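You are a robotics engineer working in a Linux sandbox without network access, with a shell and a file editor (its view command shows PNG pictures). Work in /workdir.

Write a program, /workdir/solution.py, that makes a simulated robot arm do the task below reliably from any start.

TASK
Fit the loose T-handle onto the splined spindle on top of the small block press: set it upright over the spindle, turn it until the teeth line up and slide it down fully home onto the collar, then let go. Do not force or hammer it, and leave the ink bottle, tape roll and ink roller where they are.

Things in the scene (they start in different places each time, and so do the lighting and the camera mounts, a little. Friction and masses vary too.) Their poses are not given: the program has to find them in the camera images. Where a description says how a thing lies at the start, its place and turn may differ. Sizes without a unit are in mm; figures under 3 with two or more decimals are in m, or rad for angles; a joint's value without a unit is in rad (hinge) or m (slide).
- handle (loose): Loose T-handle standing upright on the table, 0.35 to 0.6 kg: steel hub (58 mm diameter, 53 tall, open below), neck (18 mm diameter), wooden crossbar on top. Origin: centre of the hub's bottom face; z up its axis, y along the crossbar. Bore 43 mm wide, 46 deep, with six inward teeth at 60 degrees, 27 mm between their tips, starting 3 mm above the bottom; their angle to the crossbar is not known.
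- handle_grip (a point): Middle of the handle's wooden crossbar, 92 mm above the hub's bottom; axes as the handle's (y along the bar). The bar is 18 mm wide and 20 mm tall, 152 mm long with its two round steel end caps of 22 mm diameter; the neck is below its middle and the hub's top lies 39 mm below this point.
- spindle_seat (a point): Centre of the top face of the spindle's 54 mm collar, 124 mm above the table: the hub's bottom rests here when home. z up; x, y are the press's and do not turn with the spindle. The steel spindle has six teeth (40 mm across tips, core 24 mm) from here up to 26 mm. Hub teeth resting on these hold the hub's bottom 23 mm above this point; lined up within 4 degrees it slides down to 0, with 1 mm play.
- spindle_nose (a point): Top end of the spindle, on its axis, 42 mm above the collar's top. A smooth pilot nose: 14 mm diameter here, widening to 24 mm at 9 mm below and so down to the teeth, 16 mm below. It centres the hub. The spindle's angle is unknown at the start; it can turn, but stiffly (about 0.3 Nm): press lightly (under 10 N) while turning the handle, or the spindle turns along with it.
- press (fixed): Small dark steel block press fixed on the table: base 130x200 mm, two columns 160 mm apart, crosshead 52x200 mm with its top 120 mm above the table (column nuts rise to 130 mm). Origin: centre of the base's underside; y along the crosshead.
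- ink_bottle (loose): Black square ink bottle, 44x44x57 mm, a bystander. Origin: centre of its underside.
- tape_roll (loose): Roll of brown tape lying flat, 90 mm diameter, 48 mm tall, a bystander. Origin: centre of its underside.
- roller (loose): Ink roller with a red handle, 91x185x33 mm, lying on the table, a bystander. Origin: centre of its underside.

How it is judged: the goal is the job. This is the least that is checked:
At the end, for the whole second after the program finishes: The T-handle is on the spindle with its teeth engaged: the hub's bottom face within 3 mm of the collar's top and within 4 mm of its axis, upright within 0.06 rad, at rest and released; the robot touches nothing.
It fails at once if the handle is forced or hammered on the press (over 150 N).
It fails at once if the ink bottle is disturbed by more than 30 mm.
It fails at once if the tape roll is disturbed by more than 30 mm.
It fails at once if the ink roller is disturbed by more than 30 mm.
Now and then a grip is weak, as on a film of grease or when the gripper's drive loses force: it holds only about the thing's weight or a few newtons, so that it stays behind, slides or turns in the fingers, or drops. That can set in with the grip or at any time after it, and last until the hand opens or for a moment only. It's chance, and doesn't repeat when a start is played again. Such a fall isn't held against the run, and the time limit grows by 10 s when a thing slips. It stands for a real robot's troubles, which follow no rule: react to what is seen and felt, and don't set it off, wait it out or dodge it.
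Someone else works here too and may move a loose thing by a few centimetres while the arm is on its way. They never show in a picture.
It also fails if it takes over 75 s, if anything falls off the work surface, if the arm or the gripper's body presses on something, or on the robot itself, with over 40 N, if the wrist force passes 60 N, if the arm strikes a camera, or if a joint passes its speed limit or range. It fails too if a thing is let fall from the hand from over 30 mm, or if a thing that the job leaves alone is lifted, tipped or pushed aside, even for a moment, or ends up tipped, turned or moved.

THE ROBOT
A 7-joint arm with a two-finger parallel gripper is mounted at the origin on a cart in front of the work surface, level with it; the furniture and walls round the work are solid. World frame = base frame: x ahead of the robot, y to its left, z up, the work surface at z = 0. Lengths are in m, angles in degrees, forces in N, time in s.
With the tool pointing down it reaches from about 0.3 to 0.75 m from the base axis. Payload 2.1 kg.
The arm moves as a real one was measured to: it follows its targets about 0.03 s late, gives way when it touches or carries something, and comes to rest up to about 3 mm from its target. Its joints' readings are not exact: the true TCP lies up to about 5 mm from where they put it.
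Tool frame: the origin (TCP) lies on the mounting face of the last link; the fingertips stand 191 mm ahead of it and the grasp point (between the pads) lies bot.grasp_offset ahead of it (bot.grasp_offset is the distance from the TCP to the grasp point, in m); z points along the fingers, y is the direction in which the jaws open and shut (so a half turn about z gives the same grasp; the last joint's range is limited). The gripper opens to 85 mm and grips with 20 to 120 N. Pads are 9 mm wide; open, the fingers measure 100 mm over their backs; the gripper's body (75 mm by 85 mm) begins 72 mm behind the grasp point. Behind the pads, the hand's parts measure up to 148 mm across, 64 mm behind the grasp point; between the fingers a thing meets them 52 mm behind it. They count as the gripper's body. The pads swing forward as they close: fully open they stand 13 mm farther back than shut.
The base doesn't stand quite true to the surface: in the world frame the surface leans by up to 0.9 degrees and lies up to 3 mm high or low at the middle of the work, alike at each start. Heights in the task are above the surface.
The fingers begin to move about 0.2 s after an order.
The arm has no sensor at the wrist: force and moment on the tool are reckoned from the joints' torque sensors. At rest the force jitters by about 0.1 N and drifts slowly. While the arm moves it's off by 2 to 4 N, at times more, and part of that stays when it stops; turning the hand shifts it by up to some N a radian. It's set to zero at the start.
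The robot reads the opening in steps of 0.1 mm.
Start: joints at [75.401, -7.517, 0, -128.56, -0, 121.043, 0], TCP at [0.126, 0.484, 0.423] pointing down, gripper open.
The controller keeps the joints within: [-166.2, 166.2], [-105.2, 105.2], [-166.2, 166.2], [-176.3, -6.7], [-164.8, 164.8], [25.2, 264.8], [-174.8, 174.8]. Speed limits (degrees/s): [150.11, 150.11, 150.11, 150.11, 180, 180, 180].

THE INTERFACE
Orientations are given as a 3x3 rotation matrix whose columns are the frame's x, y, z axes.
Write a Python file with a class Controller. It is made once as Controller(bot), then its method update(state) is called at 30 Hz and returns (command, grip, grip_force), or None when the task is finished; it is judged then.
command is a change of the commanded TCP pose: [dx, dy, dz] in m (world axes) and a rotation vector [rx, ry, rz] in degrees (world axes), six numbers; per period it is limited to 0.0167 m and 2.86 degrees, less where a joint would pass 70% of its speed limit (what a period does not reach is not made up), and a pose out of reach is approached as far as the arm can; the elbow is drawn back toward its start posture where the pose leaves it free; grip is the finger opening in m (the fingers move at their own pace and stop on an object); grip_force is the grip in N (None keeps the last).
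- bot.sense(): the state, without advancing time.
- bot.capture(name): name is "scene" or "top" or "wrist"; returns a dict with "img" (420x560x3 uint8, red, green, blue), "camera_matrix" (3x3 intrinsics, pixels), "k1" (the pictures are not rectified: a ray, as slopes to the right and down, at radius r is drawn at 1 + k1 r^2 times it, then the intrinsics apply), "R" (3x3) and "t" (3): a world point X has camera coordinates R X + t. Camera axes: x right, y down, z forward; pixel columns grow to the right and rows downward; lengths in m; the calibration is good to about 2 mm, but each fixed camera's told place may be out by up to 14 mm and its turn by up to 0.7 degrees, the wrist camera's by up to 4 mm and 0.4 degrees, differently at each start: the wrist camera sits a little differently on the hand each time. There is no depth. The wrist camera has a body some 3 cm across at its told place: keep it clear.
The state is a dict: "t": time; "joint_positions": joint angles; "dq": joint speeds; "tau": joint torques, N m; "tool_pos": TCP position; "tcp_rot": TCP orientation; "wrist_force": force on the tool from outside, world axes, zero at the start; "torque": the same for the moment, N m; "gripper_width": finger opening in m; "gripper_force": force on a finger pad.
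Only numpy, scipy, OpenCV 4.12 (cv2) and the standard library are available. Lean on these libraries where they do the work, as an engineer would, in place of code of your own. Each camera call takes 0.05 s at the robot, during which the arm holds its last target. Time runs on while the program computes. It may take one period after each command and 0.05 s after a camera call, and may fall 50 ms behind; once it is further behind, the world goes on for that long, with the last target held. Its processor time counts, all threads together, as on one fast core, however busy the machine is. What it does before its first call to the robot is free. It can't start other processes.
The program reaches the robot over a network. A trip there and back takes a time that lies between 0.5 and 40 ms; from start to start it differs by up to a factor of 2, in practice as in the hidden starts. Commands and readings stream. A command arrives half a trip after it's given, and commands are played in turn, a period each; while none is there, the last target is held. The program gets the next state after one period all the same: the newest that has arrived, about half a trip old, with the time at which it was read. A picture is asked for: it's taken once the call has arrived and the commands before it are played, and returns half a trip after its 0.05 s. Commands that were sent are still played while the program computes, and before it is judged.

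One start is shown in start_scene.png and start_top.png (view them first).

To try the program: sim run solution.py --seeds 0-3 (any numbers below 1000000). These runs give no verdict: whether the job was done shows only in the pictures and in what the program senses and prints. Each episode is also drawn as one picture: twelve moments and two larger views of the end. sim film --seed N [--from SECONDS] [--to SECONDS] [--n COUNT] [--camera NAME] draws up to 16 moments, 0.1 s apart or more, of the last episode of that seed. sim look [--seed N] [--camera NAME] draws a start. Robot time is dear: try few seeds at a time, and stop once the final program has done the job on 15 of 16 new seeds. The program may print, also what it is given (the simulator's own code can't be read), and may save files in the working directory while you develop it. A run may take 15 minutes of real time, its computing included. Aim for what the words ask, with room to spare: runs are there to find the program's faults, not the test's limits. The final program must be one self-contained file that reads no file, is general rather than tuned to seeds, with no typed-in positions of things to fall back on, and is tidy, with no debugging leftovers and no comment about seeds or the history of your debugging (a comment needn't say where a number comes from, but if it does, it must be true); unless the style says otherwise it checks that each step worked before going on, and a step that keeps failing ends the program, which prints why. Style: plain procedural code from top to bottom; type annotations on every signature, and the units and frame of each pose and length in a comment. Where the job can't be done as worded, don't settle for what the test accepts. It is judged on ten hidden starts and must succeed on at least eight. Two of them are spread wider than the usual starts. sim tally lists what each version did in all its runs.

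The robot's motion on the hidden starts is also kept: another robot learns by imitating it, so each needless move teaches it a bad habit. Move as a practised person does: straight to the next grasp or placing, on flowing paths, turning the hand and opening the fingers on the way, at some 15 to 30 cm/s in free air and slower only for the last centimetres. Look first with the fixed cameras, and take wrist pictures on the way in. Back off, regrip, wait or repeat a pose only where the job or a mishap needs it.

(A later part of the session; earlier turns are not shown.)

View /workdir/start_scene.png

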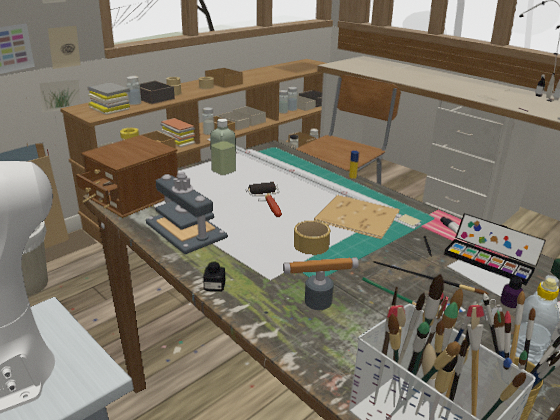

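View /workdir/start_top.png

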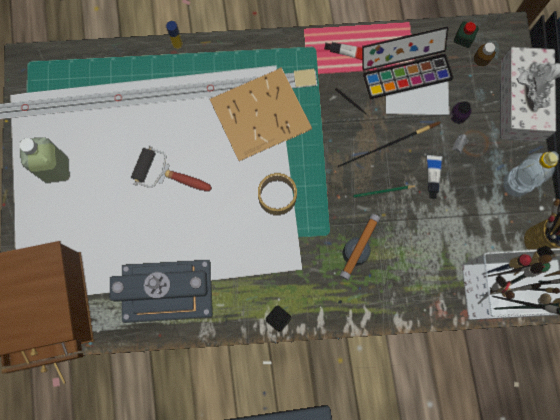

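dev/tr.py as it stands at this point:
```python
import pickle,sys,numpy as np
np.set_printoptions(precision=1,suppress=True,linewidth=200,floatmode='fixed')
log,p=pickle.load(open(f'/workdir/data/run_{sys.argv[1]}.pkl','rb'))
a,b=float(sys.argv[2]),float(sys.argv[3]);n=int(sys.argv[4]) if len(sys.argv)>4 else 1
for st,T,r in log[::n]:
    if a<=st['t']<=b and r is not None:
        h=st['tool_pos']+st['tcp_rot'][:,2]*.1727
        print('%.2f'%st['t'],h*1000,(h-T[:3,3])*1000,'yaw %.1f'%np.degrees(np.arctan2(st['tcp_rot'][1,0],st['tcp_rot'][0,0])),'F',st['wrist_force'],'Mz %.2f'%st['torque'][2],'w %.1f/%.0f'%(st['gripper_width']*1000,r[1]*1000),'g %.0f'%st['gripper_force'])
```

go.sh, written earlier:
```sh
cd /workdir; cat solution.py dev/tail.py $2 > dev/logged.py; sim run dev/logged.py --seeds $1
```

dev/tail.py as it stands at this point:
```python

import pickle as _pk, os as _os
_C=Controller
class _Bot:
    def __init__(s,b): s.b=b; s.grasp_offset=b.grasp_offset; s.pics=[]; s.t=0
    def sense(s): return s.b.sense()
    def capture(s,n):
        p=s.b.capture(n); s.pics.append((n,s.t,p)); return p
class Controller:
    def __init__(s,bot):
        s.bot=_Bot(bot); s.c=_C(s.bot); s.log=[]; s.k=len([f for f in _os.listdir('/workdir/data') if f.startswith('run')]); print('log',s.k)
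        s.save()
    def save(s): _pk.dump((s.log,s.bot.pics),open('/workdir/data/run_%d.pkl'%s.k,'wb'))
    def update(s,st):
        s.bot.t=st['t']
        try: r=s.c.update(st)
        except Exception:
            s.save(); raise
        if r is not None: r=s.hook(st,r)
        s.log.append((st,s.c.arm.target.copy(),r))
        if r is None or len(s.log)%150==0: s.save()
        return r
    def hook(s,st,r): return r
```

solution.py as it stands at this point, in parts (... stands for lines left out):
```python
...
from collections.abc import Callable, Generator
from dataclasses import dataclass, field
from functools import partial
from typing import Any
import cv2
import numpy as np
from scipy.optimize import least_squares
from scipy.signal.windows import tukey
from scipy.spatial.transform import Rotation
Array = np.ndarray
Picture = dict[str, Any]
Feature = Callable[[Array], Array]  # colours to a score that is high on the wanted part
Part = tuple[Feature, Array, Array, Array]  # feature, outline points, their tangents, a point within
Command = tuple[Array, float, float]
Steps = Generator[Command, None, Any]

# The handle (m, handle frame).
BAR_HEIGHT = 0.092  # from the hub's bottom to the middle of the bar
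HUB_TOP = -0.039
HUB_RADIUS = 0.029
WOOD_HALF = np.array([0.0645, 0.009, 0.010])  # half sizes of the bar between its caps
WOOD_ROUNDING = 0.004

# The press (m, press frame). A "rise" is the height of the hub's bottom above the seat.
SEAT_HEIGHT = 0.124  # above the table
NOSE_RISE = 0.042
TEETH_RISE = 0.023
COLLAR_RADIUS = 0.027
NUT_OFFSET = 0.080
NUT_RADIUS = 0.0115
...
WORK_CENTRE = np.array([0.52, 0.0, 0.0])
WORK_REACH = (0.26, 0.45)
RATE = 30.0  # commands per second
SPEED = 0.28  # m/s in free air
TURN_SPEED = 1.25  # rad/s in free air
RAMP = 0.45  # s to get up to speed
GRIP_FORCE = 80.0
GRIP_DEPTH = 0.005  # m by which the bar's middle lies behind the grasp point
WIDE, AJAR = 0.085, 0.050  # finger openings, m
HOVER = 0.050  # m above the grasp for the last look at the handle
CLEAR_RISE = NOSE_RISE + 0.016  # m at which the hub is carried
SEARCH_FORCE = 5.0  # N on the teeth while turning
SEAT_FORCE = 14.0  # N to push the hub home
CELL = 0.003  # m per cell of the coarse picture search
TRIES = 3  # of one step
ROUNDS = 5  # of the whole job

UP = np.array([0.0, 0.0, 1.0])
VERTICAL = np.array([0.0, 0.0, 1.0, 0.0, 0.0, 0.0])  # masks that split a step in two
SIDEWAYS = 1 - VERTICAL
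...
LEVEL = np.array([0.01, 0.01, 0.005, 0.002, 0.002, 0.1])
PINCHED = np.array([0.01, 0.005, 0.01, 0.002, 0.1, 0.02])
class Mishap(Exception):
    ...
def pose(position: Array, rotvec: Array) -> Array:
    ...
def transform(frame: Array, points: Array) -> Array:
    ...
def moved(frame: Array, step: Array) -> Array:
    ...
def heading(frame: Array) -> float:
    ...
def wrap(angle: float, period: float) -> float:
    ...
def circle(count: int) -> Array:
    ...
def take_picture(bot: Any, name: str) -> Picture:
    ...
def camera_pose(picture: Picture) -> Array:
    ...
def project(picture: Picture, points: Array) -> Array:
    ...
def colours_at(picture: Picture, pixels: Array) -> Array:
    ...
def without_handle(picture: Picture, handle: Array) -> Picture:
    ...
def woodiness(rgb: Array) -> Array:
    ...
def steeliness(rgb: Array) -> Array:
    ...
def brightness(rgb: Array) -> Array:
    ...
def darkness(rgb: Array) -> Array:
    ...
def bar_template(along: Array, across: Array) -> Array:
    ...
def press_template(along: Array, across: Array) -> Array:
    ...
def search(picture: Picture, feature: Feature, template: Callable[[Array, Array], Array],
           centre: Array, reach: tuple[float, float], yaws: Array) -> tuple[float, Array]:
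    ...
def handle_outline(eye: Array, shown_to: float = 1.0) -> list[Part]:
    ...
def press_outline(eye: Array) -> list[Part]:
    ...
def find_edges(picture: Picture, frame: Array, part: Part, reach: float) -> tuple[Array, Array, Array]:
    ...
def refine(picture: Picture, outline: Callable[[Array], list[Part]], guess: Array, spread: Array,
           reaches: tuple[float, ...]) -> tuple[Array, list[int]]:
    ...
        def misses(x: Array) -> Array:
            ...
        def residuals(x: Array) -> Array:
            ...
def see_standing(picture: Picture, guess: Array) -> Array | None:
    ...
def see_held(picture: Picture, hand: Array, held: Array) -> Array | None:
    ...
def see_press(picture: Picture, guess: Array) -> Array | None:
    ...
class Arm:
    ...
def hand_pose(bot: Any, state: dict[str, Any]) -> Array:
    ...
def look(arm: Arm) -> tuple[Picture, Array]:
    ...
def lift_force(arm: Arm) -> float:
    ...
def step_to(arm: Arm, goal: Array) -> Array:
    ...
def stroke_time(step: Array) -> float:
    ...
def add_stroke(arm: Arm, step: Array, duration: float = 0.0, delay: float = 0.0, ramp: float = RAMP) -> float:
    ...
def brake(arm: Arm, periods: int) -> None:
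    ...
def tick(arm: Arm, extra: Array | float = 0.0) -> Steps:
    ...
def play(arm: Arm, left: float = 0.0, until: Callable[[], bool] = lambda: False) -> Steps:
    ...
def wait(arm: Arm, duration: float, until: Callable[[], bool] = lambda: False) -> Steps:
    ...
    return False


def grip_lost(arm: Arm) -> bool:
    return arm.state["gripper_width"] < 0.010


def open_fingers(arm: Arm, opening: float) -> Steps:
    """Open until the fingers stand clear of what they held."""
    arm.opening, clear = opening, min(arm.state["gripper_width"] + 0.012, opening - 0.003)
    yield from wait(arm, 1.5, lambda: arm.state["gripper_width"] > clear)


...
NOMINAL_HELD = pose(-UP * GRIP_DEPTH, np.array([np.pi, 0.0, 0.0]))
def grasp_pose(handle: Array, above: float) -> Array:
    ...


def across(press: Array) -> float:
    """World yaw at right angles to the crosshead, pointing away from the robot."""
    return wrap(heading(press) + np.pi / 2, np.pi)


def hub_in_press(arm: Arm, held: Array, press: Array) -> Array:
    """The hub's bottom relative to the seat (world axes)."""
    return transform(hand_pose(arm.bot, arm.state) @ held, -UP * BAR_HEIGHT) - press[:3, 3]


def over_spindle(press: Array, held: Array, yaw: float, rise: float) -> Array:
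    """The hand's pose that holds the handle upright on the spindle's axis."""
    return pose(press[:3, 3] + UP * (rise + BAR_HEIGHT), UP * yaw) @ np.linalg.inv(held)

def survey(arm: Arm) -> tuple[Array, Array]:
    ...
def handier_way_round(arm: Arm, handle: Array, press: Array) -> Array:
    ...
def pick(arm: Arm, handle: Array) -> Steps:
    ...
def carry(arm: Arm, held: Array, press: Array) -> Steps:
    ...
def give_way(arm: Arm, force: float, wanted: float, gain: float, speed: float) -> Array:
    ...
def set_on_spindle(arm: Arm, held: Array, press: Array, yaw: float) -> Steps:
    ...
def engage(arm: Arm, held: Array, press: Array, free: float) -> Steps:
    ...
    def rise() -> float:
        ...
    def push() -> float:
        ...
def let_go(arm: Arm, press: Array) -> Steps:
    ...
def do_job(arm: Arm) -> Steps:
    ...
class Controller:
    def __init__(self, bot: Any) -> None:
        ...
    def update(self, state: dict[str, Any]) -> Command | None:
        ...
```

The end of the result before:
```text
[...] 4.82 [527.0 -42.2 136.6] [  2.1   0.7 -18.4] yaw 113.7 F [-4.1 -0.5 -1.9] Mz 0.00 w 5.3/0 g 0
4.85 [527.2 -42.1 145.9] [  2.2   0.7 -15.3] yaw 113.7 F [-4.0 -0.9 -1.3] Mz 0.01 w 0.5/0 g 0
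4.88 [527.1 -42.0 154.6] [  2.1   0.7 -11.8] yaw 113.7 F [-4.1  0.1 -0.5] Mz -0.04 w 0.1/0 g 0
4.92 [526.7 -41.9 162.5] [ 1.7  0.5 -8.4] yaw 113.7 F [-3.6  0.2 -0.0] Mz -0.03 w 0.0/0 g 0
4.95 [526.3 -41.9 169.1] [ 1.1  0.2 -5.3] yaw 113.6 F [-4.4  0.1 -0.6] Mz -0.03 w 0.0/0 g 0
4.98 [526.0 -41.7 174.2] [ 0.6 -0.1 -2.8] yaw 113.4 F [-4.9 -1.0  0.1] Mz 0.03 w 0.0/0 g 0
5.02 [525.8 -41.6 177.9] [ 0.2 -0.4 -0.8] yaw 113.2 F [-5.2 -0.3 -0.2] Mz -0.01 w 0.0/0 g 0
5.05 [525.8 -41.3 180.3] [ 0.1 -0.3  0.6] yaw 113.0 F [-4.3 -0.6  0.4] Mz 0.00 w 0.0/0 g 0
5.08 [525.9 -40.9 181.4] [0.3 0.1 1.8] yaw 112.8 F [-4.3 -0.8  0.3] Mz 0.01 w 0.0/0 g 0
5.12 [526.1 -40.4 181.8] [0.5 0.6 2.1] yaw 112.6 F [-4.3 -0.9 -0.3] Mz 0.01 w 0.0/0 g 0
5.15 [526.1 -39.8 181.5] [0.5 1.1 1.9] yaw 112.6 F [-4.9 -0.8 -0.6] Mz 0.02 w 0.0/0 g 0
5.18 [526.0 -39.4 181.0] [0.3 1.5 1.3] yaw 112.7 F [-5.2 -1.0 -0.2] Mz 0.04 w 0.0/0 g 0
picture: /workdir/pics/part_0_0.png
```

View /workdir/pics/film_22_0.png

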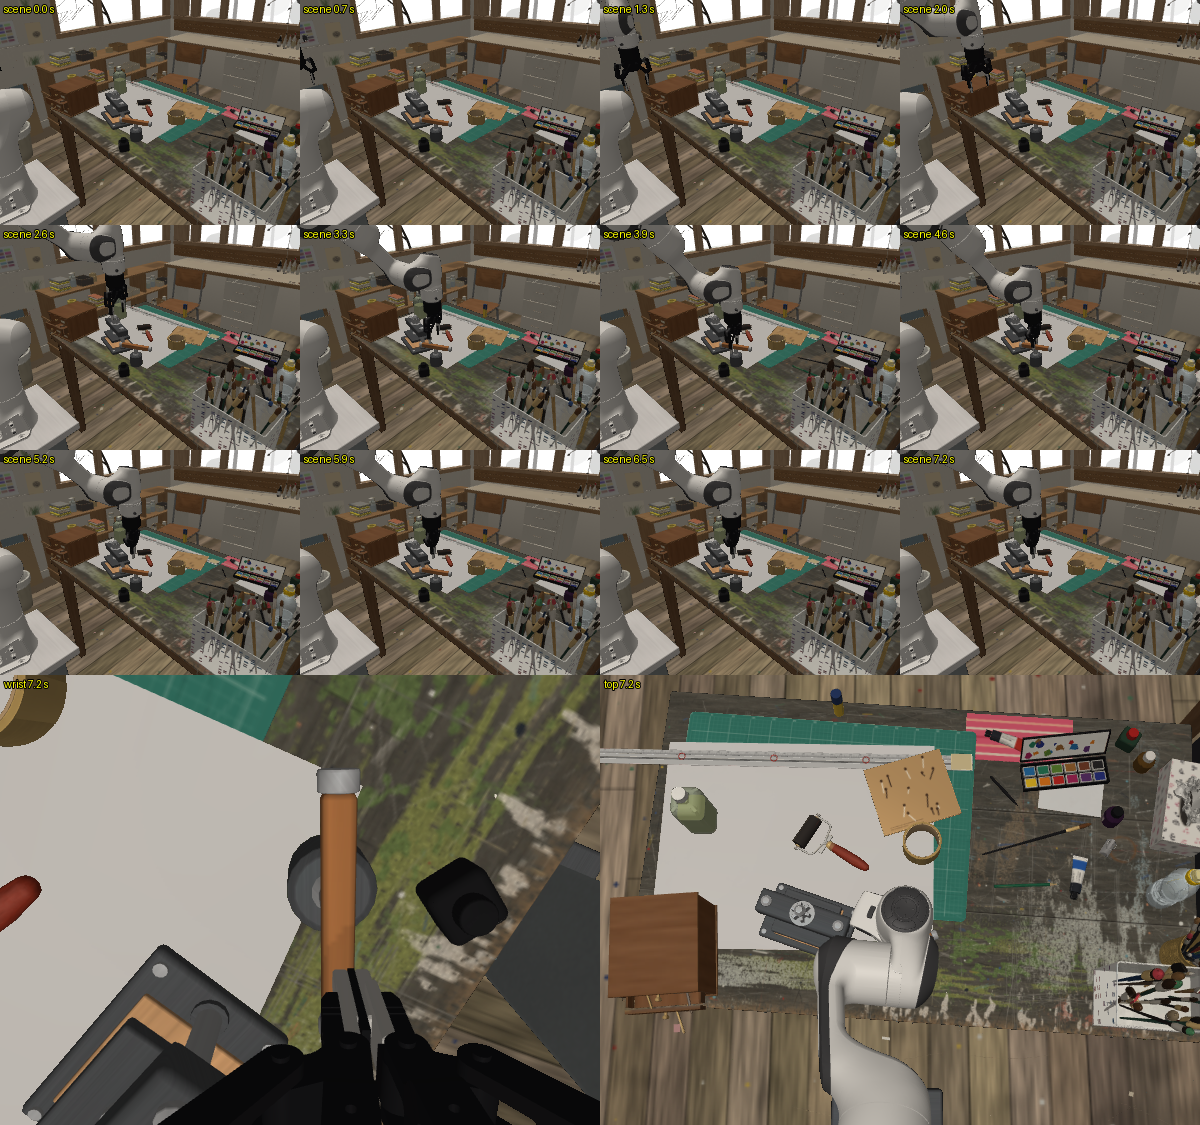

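```bash
cd /workdir; python3 - <<'E'
s=open('solution.py').read()
a=s.index('def pick(');b=s.index('class Controller')
s=s[:a]+'''def reach(arm: Arm, handle: Array) -> Steps:
    """Move to just above the upright handle, looking on the way in; returns its pose."""
    step = step_to(arm, grasp_pose(handle, HOVER))
    if step[2] > 0:
        add_stroke(arm, step * SIDEWAYS, delay=add_stroke(arm, step * VERTICAL) - 0.2)
    else:
        add_stroke(arm, step * VERTICAL, 1.0, add_stroke(arm, step * SIDEWAYS) - 0.65)
    yield from play(arm, 0.6)
    seen = see_standing(look(arm)[0], handle)
    if seen is not None:
        handle = seen
        add_stroke(arm, step_to(arm, grasp_pose(handle, HOVER)), 0.6)
    yield from play(arm, 0.15)
    seen = see_standing(look(arm)[0], handle)
    if seen is None:
        raise Mishap("the handle is not where it was seen")
    return seen


def grip(arm: Arm, handle: Array) -> Steps:
    """Come down on the bar while the fingers close; returns held."""
    step = step_to(arm, grasp_pose(handle, 0.0))
    add_stroke(arm, step * VERTICAL, 0.65, add_stroke(arm, step * SIDEWAYS) - 0.35)
    bumped = pushed_up(arm, BUMP_FORCE)
    yield from play(arm, 0.3, bumped)
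    if not bumped():
        arm.opening = 0.0
    if (yield from play(arm, 0.0, bumped)):
        raise Mishap("the fingers met something on the way down")
    yield from wait(arm, 1.0, lambda: arm.state["gripper_width"] < 0.019)
    yield from wait(arm, 0.07)
    held = see_held(*look(arm), NOMINAL_HELD)
    if held is None or abs(held[0, 3]) > 0.009 or not 0.010 < arm.state["gripper_width"] < 0.022:
        raise Mishap("the bar is not gripped at its middle")
    if grip_weak(arm):
        raise Mishap("the grip is weak")
    return held


def put_down(arm: Arm, hand: Array) -> Steps:
    """Bring the hand back down to the pose in which it took the handle, or until the hub lands."""
    brake(arm, 4)
    step = step_to(arm, hand)
    add_stroke(arm, step * VERTICAL, delay=add_stroke(arm, step * SIDEWAYS) - 0.3)
    landed = pushed_up(arm, BUMP_FORCE)
    yield from play(arm, 0.0, lambda: grip_lost(arm) or landed())


def carry(arm: Arm, held: Array, press: Array) -> Steps:
    """Lift the handle and swing it over the spindle."""
    start = arm.target
    step = step_to(arm, over_spindle(press, held, carry_yaw(arm, press), CLEAR_RISE + 0.004))
    add_stroke(arm, step * VERTICAL, 1.2)
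    add_stroke(arm, step * SIDEWAYS, delay=0.5)
    while len(arm.plan) > 0.2 * RATE:
        if grip_lost(arm):
            raise Mishap("the handle fell out of the fingers")
        if grip_weak(arm) and np.linalg.norm((arm.target - start)[:2, 3]) < 0.03:
            yield from put_down(arm, start)
            raise Mishap("the grip went weak on lifting")
        yield from tick(arm)


def give_way(arm: Arm, force: float, wanted: float, gain: float, speed: float) -> Array:
    """A step that brings the downward push toward the wanted force and eases sideways strain.

    The gain is in m/s per N, up to the given speed in m/s.
    """
    strain = (hand_pose(arm.bot, arm.state) - arm.target)[:2, 3]
    ease = 3.0 * (strain - np.clip(strain, -0.001, 0.001))
    return np.r_[ease, np.clip(gain * (force - wanted), -speed, speed), 0, 0, 0] / RATE


def lower_onto_teeth(arm: Arm, held: Array, press: Array, yaw: float) -> Steps:
    """Lower the hub over the nose until it rests lightly; returns the force of hanging free."""
    step = step_to(arm, over_spindle(press, held, yaw, TEETH_RISE + 0.004))
    add_stroke(arm, step * VERTICAL, 0.8, add_stroke(arm, step * SIDEWAYS) - 0.2)
    forces = [lift_force(arm)]
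    while len(arm.plan) > 0.2 * RATE and lift_force(arm) < np.median(forces) + BUMP_FORCE:
        forces.append(lift_force(arm))
        yield from tick(arm)
    free = float(np.median(forces))
    if len(arm.plan) > 0.2 * RATE:
        brake(arm, 1)
    while rise_of(arm, held, press) > ENGAGED_RISE and not grip_lost(arm):
        push = lift_force(arm) - free
        if push > SEARCH_FORCE - 1 and not len(arm.plan):
            break
        yield from tick(arm, give_way(arm, push, SEARCH_FORCE + 2, 0.003, 0.016))
    print("  touch", arm.state["t"], round(rise_of(arm, held, press) * 1000, 1), round(free, 1))  #DBG
    return free


def set_on_spindle(arm: Arm, held: Array, press: Array, pickup: Array) -> Steps:
    """Sight the spindle and set the hub on it; returns held, the press and the force of hanging free."""
    yaw = carry_yaw(arm, press)
    for attempt in range(TRIES + 1):
        picture, hand = look(arm)
        if grip_lost(arm):
            raise Mishap("the handle fell out of the fingers")
        seen = see_held(picture, hand, held)
        held = held if seen is None else seen
        seen = see_press(without_handle(picture, hand @ held), press)
        if seen is None:
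            print("the spindle is not in sight")
            aside = 0.025 * (-1) ** attempt * press[:3, 0]
            goal = moved(over_spindle(press, held, across(press), CLEAR_RISE + 0.02), np.r_[aside, 0, 0, 0])
        else:
            press = seen
            free = yield from lower_onto_teeth(arm, held, press, yaw)
            if rise_of(arm, held, press) < TEETH_RISE + 0.007:
                return held, press, free
            print("the hub did not slide over the nose")
            goal = over_spindle(press, held, yaw, CLEAR_RISE)
        add_stroke(arm, step_to(arm, goal))
        yield from play(arm)
    yield from put_down(arm, pickup)
    raise Mishap("the hub could not be set on the spindle")


def turn_until_it_drops(arm: Arm, rise: Callable[[], float], free: float, turn: float, force: float) -> Steps:
    """Turn by up to the given angle under a light push; True once the hub sinks between the teeth."""
    add_stroke(arm, np.r_[0, 0, 0, UP * turn], abs(turn) / SEARCH_SPEED + 0.2, ramp=0.2)
    rises = []
    while len(arm.plan) and not grip_lost(arm):
        rises.append(rise())
        if len(rises) > 4 and rises[-1] < np.median(rises[-12:]) - 0.0007:
            brake(arm, 1)
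            print("  drop", arm.state["t"], len(rises), round(rises[-1] * 1000, 1))  #DBG
            return True
        yield from tick(arm, give_way(arm, lift_force(arm) - free, force, 0.002, 0.016))
    return False


def push_home(arm: Arm, rise: Callable[[], float], free: float) -> Steps:
    """Push down with a bounded force until the hub stops."""
    rises = []
    while len(rises) < 3 * RATE and rise() > -0.008:
        rises.append(rise())
        push = lift_force(arm) - free
        if len(rises) > 4 and rises[-5] - rises[-1] < 0.0003 and push > 0.7 * SEAT_FORCE:
            break
        yield from tick(arm, give_way(arm, push, SEAT_FORCE, 0.004, 0.045))
    print("  seat", arm.state["t"], round(rise() * 1000, 1), round(lift_force(arm) - free, 1))  #DBG


def engage(arm: Arm, held: Array, press: Array, free: float) -> Steps:
    """Line the teeth up and slide the hub home, turning back with a lighter push if it does not go."""
    rise = partial(rise_of, arm, held, press)
    way = -1.0 if wrap(heading(arm.target) - across(press), 2 * np.pi) > 0 else 1.0
    for attempt in range(TRIES):
        lined_up = attempt == 0 and rise() <= ENGAGED_RISE
        if lined_up or (yield from turn_until_it_drops(arm, rise, free, way * SWEEP, SEARCH_FORCE - attempt)):
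            yield from push_home(arm, rise, free)
        if rise() < HOME_RISE:
            return
        if grip_lost(arm) or grip_weak(arm):
            break
        way = -way
    raise Mishap("the hub did not slide home")


def release(arm: Arm, opening: float, up: float) -> Steps:
    """Stop, take the strain off, open the fingers and rise."""
    brake(arm, 6)
    if np.linalg.norm(arm.plan.sum(0)[:3]) < 0.002:
        add_stroke(arm, step_to(arm, hand_pose(arm.bot, arm.state)) * VERTICAL)
    yield from open_fingers(arm, opening)
    add_stroke(arm, VERTICAL * up)
    yield from play(arm)


def on_spindle(handle: Array, press: Array) -> bool:
    offset = handle[:3, 3] - UP * BAR_HEIGHT - press[:3, 3]
    return bool(np.linalg.norm(offset[:2]) < 0.012 and offset[2] < TEETH_RISE + 0.007)


def is_home(handle: Array, press: Array) -> bool:
    return on_spindle(handle, press) and abs(handle[2, 3] - BAR_HEIGHT - press[2, 3]) < HOME_RISE


def see_below(arm: Arm, press: Array) -> Array | None:
    """The handle's pose if it stands under the hand, on the spindle or on the table."""
    picture, hand = look(arm)
    heights = [press[2, 3] + BAR_HEIGHT + rise for rise in (0.0, TEETH_RISE)] if np.linalg.norm((hand - press)[:2, 3]) < 0.04 else [BAR_HEIGHT]
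    for height in heights:
        handle = see_standing(picture, pose(np.r_[hand[:2, 3], height], UP * heading(hand)))
        if handle is not None:
            return handle
    return None


def do_job(arm: Arm) -> Steps:
    handle, press = survey(arm)
    for _ in range(ROUNDS):
        try:
            handle = handier_way_round(arm, handle, press)
            if np.linalg.norm(step_to(arm, grasp_pose(handle, 0.0))[:2]) > 0.015:
                handle = yield from reach(arm, handle)
            held = yield from grip(arm, handle)
            if on_spindle(handle, press):
                free = lift_force(arm) - 4.5
            else:
                pickup = arm.target
                yield from carry(arm, held, press)
                held, press, free = yield from set_on_spindle(arm, held, press, pickup)
            yield from engage(arm, held, press, free)
            yield from release(arm, AJAR, 0.07)
        except Mishap as mishap:
            print(arm.state["t"], mishap)
            yield from release(arm, AJAR, 0.0)
        handle = see_below(arm, press)
        if handle is None:
            print("LOST")
            add_stroke(arm, VERTICAL * (0.33 - arm.target[2, 3]))
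            arm.opening = WIDE
            yield from wait(arm, 1.5)
            look(arm)
            take_picture(arm.bot, "top")
            return
        print("  final", ((handle[:3, 3] - press[:3, 3] - UP * BAR_HEIGHT) * 1000).round(1))  #DBG
        if is_home(handle, press):
            print("the handle is home")
            return


'''+s[b:]
s=s.replace('''def hub_in_press(arm: Arm, held: Array, press: Array) -> Array:
    """The hub's bottom relative to the seat (world axes)."""
    return transform(hand_pose(arm.bot, arm.state) @ held, -UP * BAR_HEIGHT) - press[:3, 3]
''','''def carry_yaw(arm: Arm, press: Array) -> float:
    """The nearest world yaw of the bar at which the wrist camera sees a nut on either side of the hub."""
    return across(press) + float(np.clip(wrap(heading(arm.target) - across(press), 2 * np.pi), -0.4, 0.4))


def rise_of(arm: Arm, held: Array, press: Array) -> float:
    return float(transform(hand_pose(arm.bot, arm.state) @ held, -UP * BAR_HEIGHT)[2] - press[2, 3])
''')
s=s.replace('''def open_fingers''','''def grip_weak(arm: Arm) -> bool:
    return arm.state["gripper_force"] < GRIP_FORCE / 2


def pushed_up(arm: Arm, force: float) -> Callable[[], bool]:
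    """A test for the hand being pushed up by the given force more than it is now."""
    limit = lift_force(arm) + force
    return lambda: lift_force(arm) > limit


def open_fingers''')
s=s.replace('''CELL = 0.003''','''BUMP_FORCE = 12.0  # N that mean a collision
SWEEP = np.radians(72)  # a little over the teeth's pitch
SEARCH_SPEED = np.radians(35)  # per second
ENGAGED_RISE = TEETH_RISE - 0.006  # m below which the teeth are surely in mesh
HOME_RISE = 0.005  # m within which the hub measures as home
CELL = 0.003''')
open('solution.py','w').write(s)
E
sh dev/go.sh 0-3
```

```text
seed 0: ran (12.12 s)
  peaks (forces smoothed over 0.04 s; joint_speed as a share of its limit): {'wrist_N': 7.7, 'joint_speed': 0.47}
  printed:
    log 3
      top 0.9289552569389343 0.4905206561088562
      bar 0.96 47 12 48 [525.2 -42.3  91.4] 113.6
      bar 0.97 47 12 35 [524.9 -42.9  93. ] 113.7
      held 48 6 24 [-0.6 -2.2 -7.5] [0.1 0.2]
      held 48 6 21 [-0.9 -2.2 -3.3] [-0.2  1.2]
      press 0.43 [2, 24, 24] [598.  168.8 127.8] [-6.   3.8  3.8] 71.4
      touch 7.7833 22.7 -4.2
      drop 9.05 39 21.2
      seat 9.75 -0.5 10.7
      bar 0.94 47 12 20 [598.6 168.1 217.2] -39.2
      final [ 0.6 -0.7 -2.6]
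    the handle is home
seed 1: ran (11.77 s, 0.06 s of it while the program computed)
  peaks (forces smoothed over 0.04 s; joint_speed as a share of its limit): {'wrist_N': 9.27, 'joint_speed': 0.22}
  printed:
    log 5
      top 0.9063579440116882 0.47950342297554016
      bar 0.85 47 12 47 [455.3 226.6  90.7] 9.9
      bar 0.84 47 12 31 [454.4 226.8  92.1] 9.7
      held 48 6 18 [-1.   1.9 -7.6] [-0.1  0.3]
      held 48 6 22 [-1.   1.8 -7.3] [-0.1  0.3]
      press 0.38 [9, 24, 22] [ 544.9 -224.5  130.1] [ 12.9 -14.5   6.1] 108.9
      touch 7.0583 22.3 -3.8
      drop 8.725 51 21.7
      seat 9.3917 -0.4 12.0
      bar 0.94 48 12 20 [ 544.5 -220.8  219.2] 64.2
      final [-0.4  3.7 -2.9]
    the handle is home
seed 2: ran (13.36 s, 0.05 s of it while the program computed)
  peaks (forces smoothed over 0.04 s; joint_speed as a share of its limit): {'wrist_N': 8.47, 'joint_speed': 0.33}; upsets: ['handle was moved 19 mm at 3.5 s']
  printed:
    log 4
      top 0.949256181716919 0.5709779262542725
      bar 0.97 48 12 45 [ 458.4 -281.7   91.5] -65.7
      bar 0.92 48 12 35 [ 474.7 -290.1   93.4] -65.4
      held 48 6 23 [ 0.3 -1.8 -6.8] [-0.2  0.7]
      held 48 6 24 [ 0.4 -1.7 -6.9] [0.  0.9]
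      press 0.41 [6, 24, 24] [535.5 179.6 126.5] [-8.5 -3.4  2.5] 74.2
      touch 8.875 20.5 -4.3
      drop 10.3083 44 19.3
      seat 10.975 -2.7 12.0
      bar 0.96 48 12 27 [534.2 182.7 214.7] 8.9
      final [-1.3  3.1 -3.8]
    the handle is home
seed 3: ran (11.62 s)
  peaks (forces smoothed over 0.04 s; joint_speed as a share of its limit): {'wrist_N': 8.3, 'joint_speed': 0.36}; upsets: ['handle was moved 25 mm at 2.4 s']
  printed:
    log 6
      top 0.9491395950317383 0.553335428237915
      bar 0.92 48 12 37 [ 447.2 -145.9   93.7] 46.5
      bar 0.91 48 12 31 [ 446.9 -146.3   94.6] 46.6
      held 48 6 23 [-1.4 -1.1 -7.4] [-0.1 -0. ]
      held 48 6 23 [-1.4 -1.1 -7. ] [-0.1  0.1]
      press 0.36 [0, 24, 24] [530.4 108.7 128.1] [-1.6 12.7  4.1] 89.6
      touch 7.575 22.6 -5.9
      drop 8.6083 32 21.3
      seat 9.2417 -0.5 11.3
      bar 0.94 46 12 24 [530.4 109.9 217.4] -10.4
      final [ 0.   1.2 -2.6]
    the handle is home
seed 0 drawn, picture: /workdir/pics/film_26_0.png
seed 1 drawn, picture: /workdir/pics/film_26_1.png
seed 2 drawn, picture: /workdir/pics/film_26_2.png
seed 3 drawn, picture: /workdir/pics/film_26_3.png
4 run
```

View /workdir/pics/film_26_2.png

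```bash
cd /workdir; python3 dev/tr.py 3 4.2 11.5 2
```

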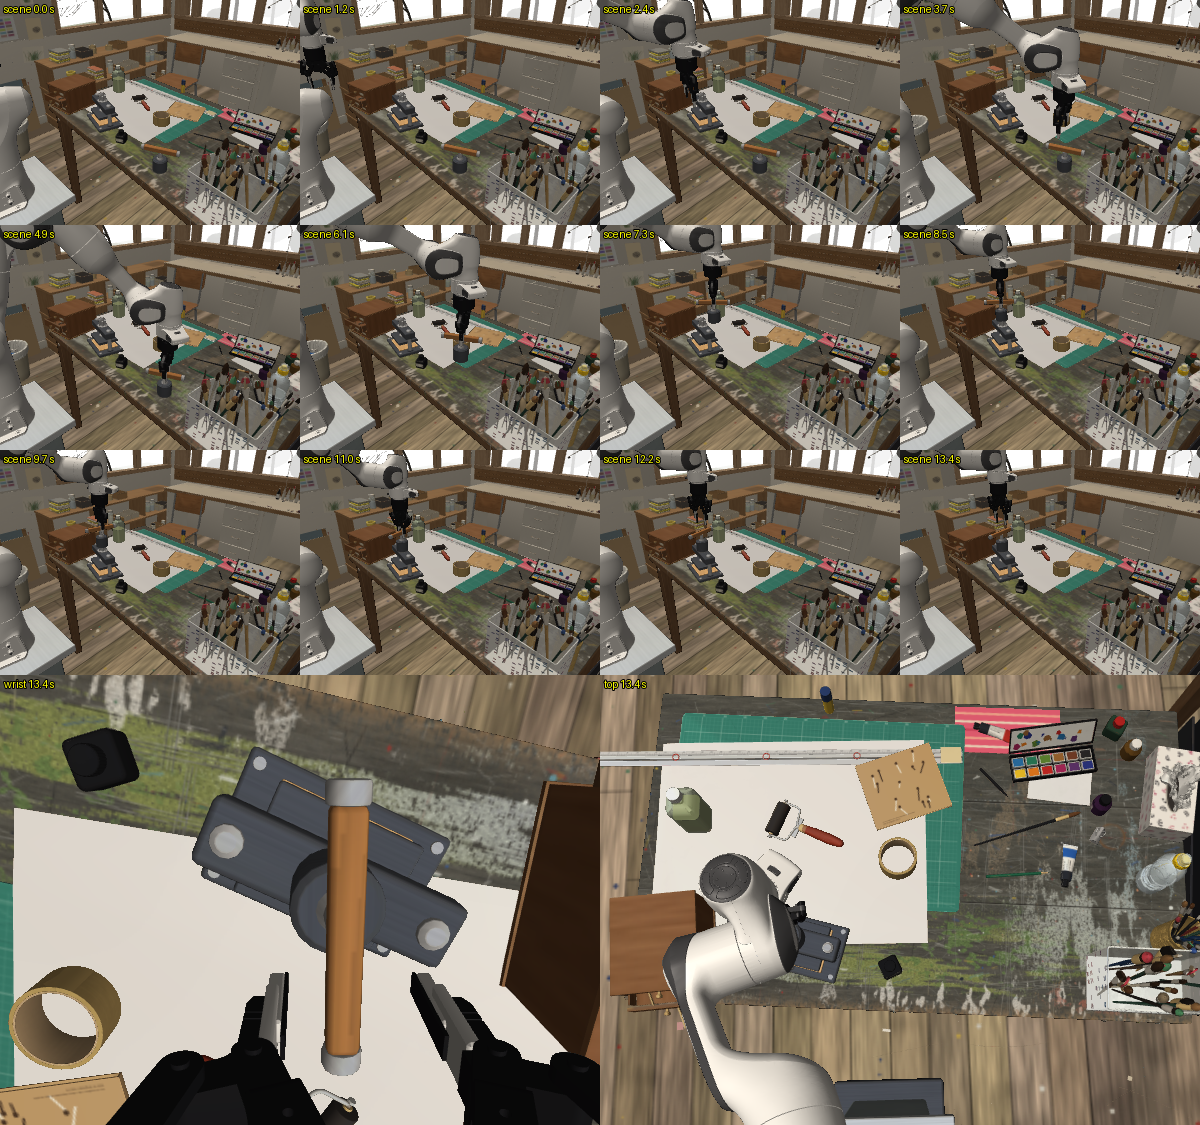

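```text
4.25 [525.6 -42.5  87.8] [ 0.7  0.3 -0.2] yaw 113.7 F [-4.2  0.4 -0.2] Mz -0.05 w 34.1/0 g 0
4.32 [525.5 -42.4  87.5] [ 0.6  0.5 -0.5] yaw 113.7 F [-4.2  0.5 -0.7] Mz -0.03 w 24.1/0 g 0
4.38 [525.8 -42.2  87.8] [ 0.9  0.7 -0.2] yaw 113.7 F [-4.6 -0.7 -3.5] Mz -0.04 w 15.7/0 g 80
4.45 [525.7 -42.2  87.8] [ 0.8  0.7 -0.2] yaw 113.7 F [-4.3  0.3 -1.5] Mz -0.04 w 15.6/0 g 79
4.58 [525.7 -42.1  87.8] [ 0.8  0.7 -1.5] yaw 113.7 F [-4.0 -0.0 -1.0] Mz -0.02 w 15.6/0 g 79
4.65 [525.7 -42.2  87.9] [ 0.8  0.7 -5.2] yaw 113.7 F [-4.4 -0.1 -4.4] Mz -0.02 w 15.6/0 g 78
4.72 [525.6 -42.4  88.7] [  0.7   0.5 -11.6] yaw 113.7 F [-4.3  0.0 -6.0] Mz -0.03 w 15.6/0 g 78
4.78 [525.5 -42.6  92.6] [  0.6   0.3 -18.2] yaw 113.7 F [-4.8 -0.5 -8.2] Mz -0.01 w 15.6/0 g 78
4.85 [525.8 -42.4 102.0] [  0.9   0.5 -22.4] yaw 113.7 F [-4.4 -0.9 -8.2] Mz -0.01 w 15.6/0 g 78
4.92 [526.3 -42.0 116.7] [  1.4   0.9 -23.1] yaw 113.7 F [-3.6  0.3 -7.1] Mz -0.03 w 15.6/0 g 78
4.98 [526.5 -41.8 134.5] [  1.6   1.1 -21.1] yaw 113.7 F [-4.3 -1.1 -5.6] Mz 0.04 w 15.6/0 g 78
5.05 [526.2 -41.9 152.5] [  1.2   0.7 -18.8] yaw 113.7 F [-3.6 -0.4 -4.3] Mz -0.01 w 15.6/0 g 78
5.12 [525.8 -42.0 168.9] [  0.2  -0.8 -18.2] yaw 113.5 F [-5.0 -0.9 -4.7] Mz 0.00 w 15.6/0 g 78
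5.18 [525.8 -41.4 183.8] [ -0.9  -3.2 -19.1] yaw 112.8 F [-6.2 -2.0 -4.4] Mz 0.03 w 15.6/0 g 78
5.25 [526.8 -39.2 198.3] [ -1.9  -6.0 -20.4] yaw 111.2 F [-4.9 -2.4 -6.1] Mz 0.04 w 15.6/0 g 78
5.32 [528.7 -34.6 213.5] [ -2.6  -8.3 -20.5] yaw 108.5 F [-3.6 -0.9 -7.5] Mz -0.02 w 15.6/0 g 78
5.38 [531.4 -27.6 229.5] [ -3.0  -9.4 -18.2] yaw 104.8 F [-3.5 -0.1 -4.0] Mz -0.04 w 15.6/0 g 78
5.45 [534.4 -19.0 244.8] [ -3.4  -9.4 -13.5] yaw 100.4 F [-3.4 -0.7 -3.6] Mz 0.03 w 15.6/0 g 78
5.52 [537.6  -9.8 257.3] [-3.6 -8.9 -8.0] yaw 95.7 F [-2.4 -1.0 -3.3] Mz 0.06 w 15.6/0 g 78
5.58 [540.5  -0.9 265.8] [-4.1 -8.8 -3.3] yaw 91.0 F [-2.8 -0.2 -3.3] Mz 0.05 w 15.6/0 g 78
5.65 [543.1   7.4 269.9] [-4.8 -9.1 -0.5] yaw 86.3 F [-2.6 -0.5 -3.0] Mz 0.04 w 15.6/0 g 78
5.72 [546.3  15.3 270.3] [-5.0 -9.9 -0.2] yaw 81.6 F [-0.3 -1.0 -3.9] Mz 0.04 w 15.6/0 g 78
5.78 [549.8  23.5 268.6] [ -4.8 -10.4  -1.8] yaw 76.8 F [-1.1 -0.2 -4.3] Mz 0.00 w 15.6/0 g 78
5.85 [553.5  32.3 267.0] [ -4.5 -10.3  -3.5] yaw 72.1 F [-0.1  0.3 -5.4] Mz -0.04 w 15.6/0 g 78
5.92 [557.4  41.2 266.7] [ -4.0 -10.1  -3.8] yaw 67.4 F [ 0.3 -2.3 -5.0] Mz 0.08 w 15.6/0 g 78
5.98 [560.7  50.0 267.4] [ -4.0 -10.0  -3.1] yaw 62.7 F [ 0.1  0.3 -3.8] Mz -0.03 w 15.6/0 g 78
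6.05 [563.7  58.5 268.2] [ -4.4 -10.1  -2.3] yaw 58.0 F [ 0.1 -0.6 -4.4] Mz -0.00 w 15.6/0 g 78
6.12 [566.8  67.0 268.5] [ -4.6 -10.3  -2.0] yaw 53.2 F [ 1.0 -1.1 -5.1] Mz -0.02 w 15.6/0 g 78
6.18 [570.2  75.6 268.2] [ -4.6 -10.4  -2.3] yaw 48.5 F [ 2.1 -1.7 -4.4] Mz -0.07 w 15.6/0 g 78
6.25 [573.7  84.4 267.7] [ -4.5 -10.4  -2.8] yaw 43.8 F [ 1.7 -1.6 -4.9] Mz -0.05 w 15.6/0 g 78
6.32 [577.2  93.1 267.4] [ -4.4 -10.3  -3.1] yaw 39.1 F [ 2.0 -1.3 -3.9] Mz -0.07 w 15.6/0 g 78
6.38 [580.6 101.8 267.4] [ -4.4 -10.3  -3.1] yaw 34.4 F [ 2.9 -2.8 -3.7] Mz -0.11 w 15.6/0 g 78
6.45 [583.9 110.4 267.6] [ -4.5 -10.4  -2.9] yaw 29.6 F [ 2.6 -2.5 -4.1] Mz -0.10 w 15.6/0 g 78
6.52 [587.1 119.0 267.8] [ -4.6 -10.4  -2.7] yaw 24.9 F [ 3.0 -3.4 -4.4] Mz -0.14 w 15.6/0 g 78
6.58 [590.5 127.7 267.8] [ -4.6 -10.5  -2.7] yaw 20.2 F [ 3.0 -2.8 -4.2] Mz -0.14 w 15.6/0 g 78
6.65 [593.8 136.3 267.6] [-4.4 -9.9 -2.9] yaw 15.5 F [ 3.7 -3.9 -4.5] Mz -0.20 w 15.6/0 g 78
6.72 [597.1 144.8 267.4] [-3.7 -8.3 -3.0] yaw 11.1 F [ 3.6 -3.6 -4.9] Mz -0.20 w 15.6/0 g 77
6.78 [600.2 152.5 267.5] [-2.6 -5.6 -2.9] yaw 7.4 F [ 2.4 -4.5 -6.2] Mz -0.16 w 15.3/0 g 76
6.92 [603.3 161.2 267.1] [-0.1 -0.3 -3.4] yaw 4.4 F [ 3.6 -2.3 -4.2] Mz -0.17 w 15.2/0 g 82
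6.98 [603.3 161.0 267.3] [ 1.1 -3.0 -3.2] yaw 2.9 F [ 3.0 -4.9 -4.6] Mz -0.19 w 15.2/0 g 82
7.05 [602.6 161.5 267.8] [ 2.4 -4.3 -2.2] yaw 2.0 F [ 3.7 -6.1 -4.7] Mz -0.21 w 15.2/0 g 82
7.12 [600.5 163.9 267.9] [ 1.4 -2.7 -0.9] yaw 1.8 F [ 3.8 -4.5 -4.0] Mz -0.22 w 15.2/0 g 82
7.18 [598.4 166.5 267.2] [-0.6 -0.2  0.7] yaw 1.8 F [ 3.6 -3.9 -3.9] Mz -0.24 w 15.2/0 g 82
7.25 [597.8 167.6 265.7] [-1.1  0.9  2.5] yaw 1.8 F [ 4.6 -3.7 -4.3] Mz -0.27 w 15.2/0 g 82
7.32 [598.0 167.1 263.0] [-1.0  0.4  3.8] yaw 1.7 F [ 4.6 -4.9 -3.6] Mz -0.25 w 15.2/0 g 82
7.38 [598.4 166.1 258.8] [-0.6 -0.5  4.0] yaw 1.7 F [ 4.8 -5.3 -3.5] Mz -0.25 w 15.2/0 g 82
7.45 [598.5 165.7 253.7] [-0.4 -1.0  2.9] yaw 1.6 F [ 5.0 -6.3 -4.8] Mz -0.28 w 15.2/0 g 82
7.52 [598.4 166.1 248.7] [-0.6 -0.6  1.3] yaw 1.6 F [ 5.4 -4.5 -4.2] Mz -0.28 w 15.2/0 g 82
7.58 [598.4 166.7 244.8] [-0.6 -0.0  0.2] yaw 1.7 F [ 5.4 -4.2 -4.6] Mz -0.27 w 15.2/0 g 82
7.65 [598.4 166.9 242.3] [-0.6  0.2 -0.1] yaw 1.7 F [ 5.4 -3.9 -4.2] Mz -0.29 w 15.2/0 g 82
7.72 [598.5 166.8 240.6] [-0.5  0.1 -0.3] yaw 1.7 F [ 5.7 -3.4 -4.3] Mz -0.28 w 15.2/0 g 82
7.78 [598.6 166.7 239.2] [-0.4 -0.0 -1.1] yaw 1.7 F [ 4.6 -2.8  1.0] Mz -0.27 w 15.2/0 g 83
7.85 [598.9 166.8 239.2] [-0.1  0.1 -0.7] yaw 1.7 F [ 5.2 -3.5 -1.4] Mz -0.29 w 15.2/0 g 83
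7.92 [598.9 166.7 239.2] [-0.1 -0.0 -0.3] yaw 0.9 F [ 5.7 -2.9 -2.5] Mz -0.29 w 15.2/0 g 83
7.98 [599.0 166.5 239.1] [ 0.0 -0.2  0.0] yaw -1.0 F [ 4.8 -4.4 -1.2] Mz -0.27 w 15.2/0 g 83
8.05 [599.2 166.5 239.1] [ 0.2 -0.2  0.1] yaw -3.3 F [ 5.2 -4.0 -0.5] Mz -0.28 w 15.2/0 g 83
8.12 [599.3 166.7 239.1] [ 0.3 -0.0  0.3] yaw -5.6 F [ 4.9 -4.6 -0.1] Mz -0.29 w 15.2/0 g 83
8.18 [599.4 166.7 239.1] [ 0.4 -0.0  0.3] yaw -7.8 F [ 4.6 -5.3  0.2] Mz -0.28 w 15.2/0 g 83
8.25 [599.6 166.5 239.1] [ 0.6 -0.2  0.3] yaw -10.1 F [ 3.4 -6.2  1.0] Mz -0.25 w 15.2/0 g 83
8.32 [599.7 166.3 239.1] [ 0.8 -0.4  0.3] yaw -12.4 F [ 3.5 -5.9  1.4] Mz -0.25 w 15.2/0 g 83
8.38 [599.9 166.2 239.0] [ 0.9 -0.5  0.2] yaw -14.7 F [ 3.3 -6.5  1.0] Mz -0.25 w 15.2/0 g 83
8.45 [600.0 166.1 239.0] [ 1.0 -0.6  0.2] yaw -17.0 F [ 3.6 -6.3  1.2] Mz -0.27 w 15.2/0 g 83
8.52 [600.0 166.2 239.0] [ 1.0 -0.5  0.2] yaw -19.3 F [ 4.0 -7.1  0.8] Mz -0.32 w 15.2/0 g 83
8.58 [600.0 166.2 239.0] [ 1.0 -0.5  0.2] yaw -21.6 F [ 3.7 -6.8  0.4] Mz -0.30 w 15.2/0 g 83
8.65 [600.1 166.3 239.0] [ 1.1 -0.4  0.2] yaw -23.9 F [ 3.3 -7.4  0.9] Mz -0.32 w 15.2/0 g 83
8.72 [600.1 166.3 239.0] [ 1.1 -0.4  0.3] yaw -26.2 F [ 3.5 -7.6  0.6] Mz -0.33 w 15.2/0 g 83
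8.78 [600.1 166.2 239.0] [ 1.1 -0.5  0.3] yaw -28.5 F [ 3.8 -7.8  0.8] Mz -0.34 w 15.2/0 g 83
8.85 [600.0 166.0 238.9] [ 1.0 -0.7  0.2] yaw -30.7 F [ 3.3 -7.5  0.7] Mz -0.31 w 15.2/0 g 83
8.92 [600.0 165.9 238.8] [ 0.9 -0.8  0.2] yaw -33.0 F [ 3.1 -8.3  0.6] Mz -0.34 w 15.2/0 g 83
8.98 [599.9 165.7 238.6] [ 0.8 -0.9  0.0] yaw -35.3 F [ 2.6 -9.3  0.3] Mz -0.38 w 15.2/0 g 83
9.05 [599.4 165.8 237.7] [ 0.4 -0.9  0.9] yaw -37.6 F [ 1.9 -9.4 -4.1] Mz -0.39 w 15.2/0 g 82
9.12 [598.5 166.1 235.7] [-0.5 -0.6  1.9] yaw -39.4 F [ 2.4 -9.9 -3.6] Mz -0.42 w 15.2/0 g 82
9.18 [598.0 166.2 233.1] [-1.0 -0.5  2.3] yaw -39.5 F [ 2.7 -9.5 -2.6] Mz -0.38 w 15.2/0 g 82
9.25 [598.0 166.0 229.8] [-1.0 -0.7  2.1] yaw -39.5 F [ 2.6 -9.5 -2.5] Mz -0.38 w 15.2/0 g 82
9.32 [598.1 165.9 226.3] [-0.9 -0.7  1.6] yaw -39.5 F [ 2.9 -8.8 -2.5] Mz -0.38 w 15.2/0 g 82
9.38 [598.2 166.0 223.0] [-0.8 -0.6  1.2] yaw -39.5 F [ 3.8 -8.6 -4.0] Mz -0.39 w 15.2/0 g 82
9.45 [598.2 166.2 220.0] [-0.8 -0.5  1.2] yaw -39.5 F [ 2.8 -9.4 -3.8] Mz -0.37 w 15.2/0 g 82
9.52 [598.2 166.0 217.3] [-0.8 -0.6  1.5] yaw -39.5 F [ 3.6 -9.8 -4.2] Mz -0.42 w 15.2/0 g 82
9.58 [598.5 166.3 216.3] [-0.5 -0.4  0.5] yaw -39.5 F [  2.3 -10.1  -2.6] Mz -0.38 w 15.2/0 g 82
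9.65 [598.5 166.2 216.1] [-0.5 -0.4  2.6] yaw -39.5 F [  1.6 -10.2   1.8] Mz -0.38 w 15.2/0 g 83
9.72 [598.5 166.3 216.0] [-0.5 -0.4  3.9] yaw -39.5 F [  0.7 -10.6   5.4] Mz -0.40 w 15.2/0 g 83
9.78 [598.5 166.3 215.9] [-0.6 -0.4  3.5] yaw -39.5 F [  0.2 -11.0   7.2] Mz -0.41 w 15.2/50 g 84
9.85 [598.5 166.3 215.9] [-0.6 -0.4  2.3] yaw -39.5 F [  0.6 -10.8   6.8] Mz -0.41 w 15.2/50 g 84
9.92 [598.5 166.3 216.0] [-0.5 -0.4  0.9] yaw -39.5 F [  1.0 -10.8   4.8] Mz -0.42 w 15.2/50 g 84
9.98 [598.5 166.2 216.0] [-0.5 -0.4  0.1] yaw -39.5 F [  3.3 -10.8  -2.3] Mz -0.41 w 16.6/50 g 36
10.05 [598.6 166.4 215.4] [-0.5 -0.3 -0.5] yaw -39.5 F [ 2.2 -9.4 -0.7] Mz -0.39 w 26.1/50 g 0
10.12 [598.9 167.0 215.6] [-0.2  0.3 -1.1] yaw -39.4 F [ 3.0 -8.8  0.1] Mz -0.42 w 36.1/50 g 0
10.18 [598.9 167.3 215.7] [-0.1  0.6 -4.4] yaw -39.4 F [ 2.8 -8.9 -0.4] Mz -0.42 w 46.1/50 g 0
10.25 [599.6 167.4 216.9] [  0.6   0.7 -10.3] yaw -39.4 F [ 2.9 -9.1 -1.7] Mz -0.42 w 49.9/50 g 0
10.32 [600.3 167.5 221.5] [  1.3   0.8 -16.4] yaw -39.4 F [ 3.2 -9.4 -2.8] Mz -0.44 w 50.0/50 g 0
10.38 [600.6 167.5 231.3] [  1.5   0.8 -19.6] yaw -39.4 F [ 2.7 -8.4 -3.4] Mz -0.38 w 50.0/50 g 0
10.45 [600.5 167.6 246.0] [  1.4   0.9 -17.9] yaw -39.4 F [ 3.2 -7.3 -2.8] Mz -0.37 w 50.0/50 g 0
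10.52 [599.9 167.6 262.4] [  0.9   0.9 -12.3] yaw -39.4 F [ 2.6 -8.0 -1.3] Mz -0.40 w 50.0/50 g 0
10.58 [599.1 167.4 276.4] [ 0.1  0.7 -5.4] yaw -39.4 F [ 3.1 -8.4  0.7] Mz -0.41 w 50.0/50 g 0
10.65 [598.6 167.2 285.2] [-0.4  0.5 -0.1] yaw -39.4 F [ 3.6 -9.2  1.2] Mz -0.46 w 50.0/50 g 0
10.72 [598.6 167.1 288.2] [-0.4  0.4  2.2] yaw -39.4 F [ 3.7 -8.9  0.9] Mz -0.43 w 50.0/50 g 0
```

```bash
cd /workdir; sed -i 's/WOOD_HALF = np.array(\[0.0645/WOOD_HALF = np.array([0.064/; s/CLEAR_RISE = NOSE_RISE + 0.016/CLEAR_RISE = NOSE_RISE + 0.028/; s/CLEAR_RISE + 0.004/CLEAR_RISE/' solution.py
python3 - <<'E'
s=open('dev/tail.py').read()
s=s.replace("s.k=len([f for f in _os.listdir('/workdir/data') if f.startswith('run')])","s.k=int.from_bytes(_os.urandom(3),'big')%90000+10000")
open('dev/tail.py','w').write(s)
E
cat > dev/drop.py <<'E'

def _hook(s,st,r):
    L=s.c.steps.gi_frame.f_locals
    if not hasattr(s,'d'): s.d=_D[s.k%len(_D)]; s.t0=None; print('drop at',s.d)
    if s.t0 is None and 'press' in L and st['gripper_force']>50 and np.linalg.norm(st['tool_pos'][:2]-L['press'][:2,3])<s.d: s.t0=st['t']
    if s.t0 is not None and st['t']<s.t0+.15: return r[0],.03,r[2]
    return r
Controller.hook=_hook
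E
(cat dev/drop.py; echo "_D=[.22,.17,.13,.10,.07,.04]") > dev/h.py; sh dev/go.sh 4-9 dev/h.py | grep -v drawn
```

```text
seed 4: ran (11.38 s, 0.12 s of it while the program computed)
  peaks (forces smoothed over 0.04 s; joint_speed as a share of its limit): {'wrist_N': 7.55, 'joint_speed': 0.24}
  printed:
    log 22064
      top 0.9156442880630493 0.599042534828186
    drop at 0.13
      bar 0.97 47 6 53 [534.8 231.9  82.9] 19.0
      bar 0.98 43 6 46 [534.  231.9  85.4] 18.9
      held 48 6 23 [-1.3 -1.1 -9.6] [-0.1  0.4]
      held 0 1 6 [ -3.8   2.7 -33. ] [-0.1 -2.5]
      press 0.28 [11, 24, 0] [ 534.  -255.7  128.5] [14.  -3.7  4.5] 91.0
      touch 7.1417 33.1 0.9
    the hub did not slide over the nose
    7.675 the handle fell out of the fingers
      bar 0.1 2 0 13 [ 600.7 -185.2  216.5] -23.9
      bar 0.11 1 0 1 [ 608.4 -204.7  239.5] -21.8
    LOST
seed 5: ran (10.35 s)
  peaks (forces smoothed over 0.04 s; joint_speed as a share of its limit): {'wrist_N': 6.37, 'joint_speed': 0.34}
  printed:
    log 68004
      top 0.9269055128097534 0.641382098197937
    drop at 0.22
      bar 0.98 47 12 25 [ 552.3 -195.3   92. ] 15.2
      bar 0.99 42 12 23 [ 552.2 -195.4   92.9] 15.2
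      held 48 6 20 [-0.6 -2.  -6.2] [0.1 0.5]
    6.6417 the handle fell out of the fingers
      bar 0.15 9 0 0 [547.6 -11.  216.6] 49.4
      bar 0.2 11 2 1 [526.6 -12.1 241.1] 49.1
    LOST
seed 6: ran (9.78 s, 0.07 s of it while the program computed)
  peaks (forces smoothed over 0.04 s; joint_speed as a share of its limit): {'wrist_N': 6.79, 'joint_speed': 0.25}
  printed:
    log 12199
      top 0.834722638130188 0.607196569442749
    drop at 0.17
      bar 0.96 48 12 42 [490.5 129.5  94.1] 51.3
      bar 0.97 48 12 34 [490.  129.4  95. ] 51.2
      held 48 6 24 [-1.4 -2.2 -6.2] [-0.   0.3]
    6.0833 the handle fell out of the fingers
      bar 0.11 2 0 0 [ 611.8 -187.6  217.1] 78.2
      bar 0.15 3 2 0 [ 608.6 -177.6  240.4] 67.4
    LOST
seed 7: ran (5.94 s, 0.05 s of it while the program computed)
  peaks (forces smoothed over 0.04 s; joint_speed as a share of its limit): {'wrist_N': 3.86, 'joint_speed': 0.23}
  printed:
    log 46284
      top 0.9292563199996948 0.5737338662147522
    drop at 0.22
      bar 0.96 47 0 60 [545.2 294.2  83.4] -7.8
      bar 0.96 47 0 56 [544.3 293.9  86.9] -7.8
    2.5667 the handle is not where it was seen
      bar 0.94 47 0 54 [544.2 294.   86.9] -7.8
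    LOST
seed 8: ran (11.73 s)
  peaks (forces smoothed over 0.04 s; joint_speed as a share of its limit): {'wrist_N': 6.48, 'joint_speed': 0.44}; upsets: ['handle was moved 16 mm at 3.4 s']
  printed:
    log 63921
      top 0.9506391286849976 0.694269061088562
    drop at 0.1
      bar 0.98 46 12 21 [ 527.6 -246.1   94.1] 75.4
      bar 0.92 48 12 26 [ 536.3 -232.5   95.4] 75.3
      held 48 6 24 [-0.8  0.1 -6.1] [-0.   0.4]
      held 44 6 1 [-1.9  3.5 14.9] [-0.7 11.7]
      press 0.48 [4, 24, 24] [537.2 122.2 127.9] [-0.8 11.2  3.9] 86.2
      touch 8.0917 29.7 1.4
    8.0917 the hub did not slide home
      bar 0.25 5 0 3 [515.4 161.8 217.2] 48.2
      bar 0.23 9 0 2 [499.9 153.9 245.1] 26.3
    LOST
seed 9: ran (15.15 s, 0.07 s of it while the program computed)
  peaks (forces smoothed over 0.04 s; joint_speed as a share of its limit): {'wrist_N': 51.93, 'joint_speed': 0.32}; upsets: ['handle was moved 22 mm at 2.1 s']
  printed:
    log 32573
      top 0.939517617225647 0.6525007486343384
    drop at 0.04
      bar 0.92 47 6 36 [497.5 244.   87.9] 114.7
      bar 0.84 48 9 35 [477.8 233.7  91.7] 114.4
      held 48 6 22 [-0.3 -2.9 -5.7] [-0.2  0.1]
      held 48 6 22 [-0.3 -2.9 -5.3] [-0.1 -0. ]
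      press 0.45 [7, 24, 24] [ 540.2 -102.1  129.2] [-12.8  -0.1   5.2] 98.9
      touch 6.3333 62.7 -1.3
    the hub did not slide over the nose
      held 0 1 13 [-6.2 -4.6 -3.1] [-0.   4.1]
      press 0.42 [5, 24, 24] [ 540.1 -101.5  129.3] [-0.1  0.6  0.1] 99.1
      touch 7.2333 60.3 -5.4
    the hub did not slide over the nose
      held 0 1 9 [-5.8 -2.7 -4.2] [-0.   5.9]
      press 0.43 [5, 24, 24] [ 540.1 -101.6  129.4] [ 0.1 -0.1  0.1] 99.1
      touch 8.1333 61.1 -5.3
    the hub did not slide over the nose
      held 0 1 8 [-5.9 -3.  -3.9] [-0.1  5.9]
      press 0.43 [5, 24, 24] [ 540.1 -101.7  129.4] [ 0.  -0.1 -0. ] 99.1
      touch 9.0083 61.1 -5.6
    the hub did not slide over the nose
    11.5083 the hub could not be set on the spindle
      bar 0.16 7 0 0 [544.9 301.9  92. ] 74.9
    LOST
6 run
```

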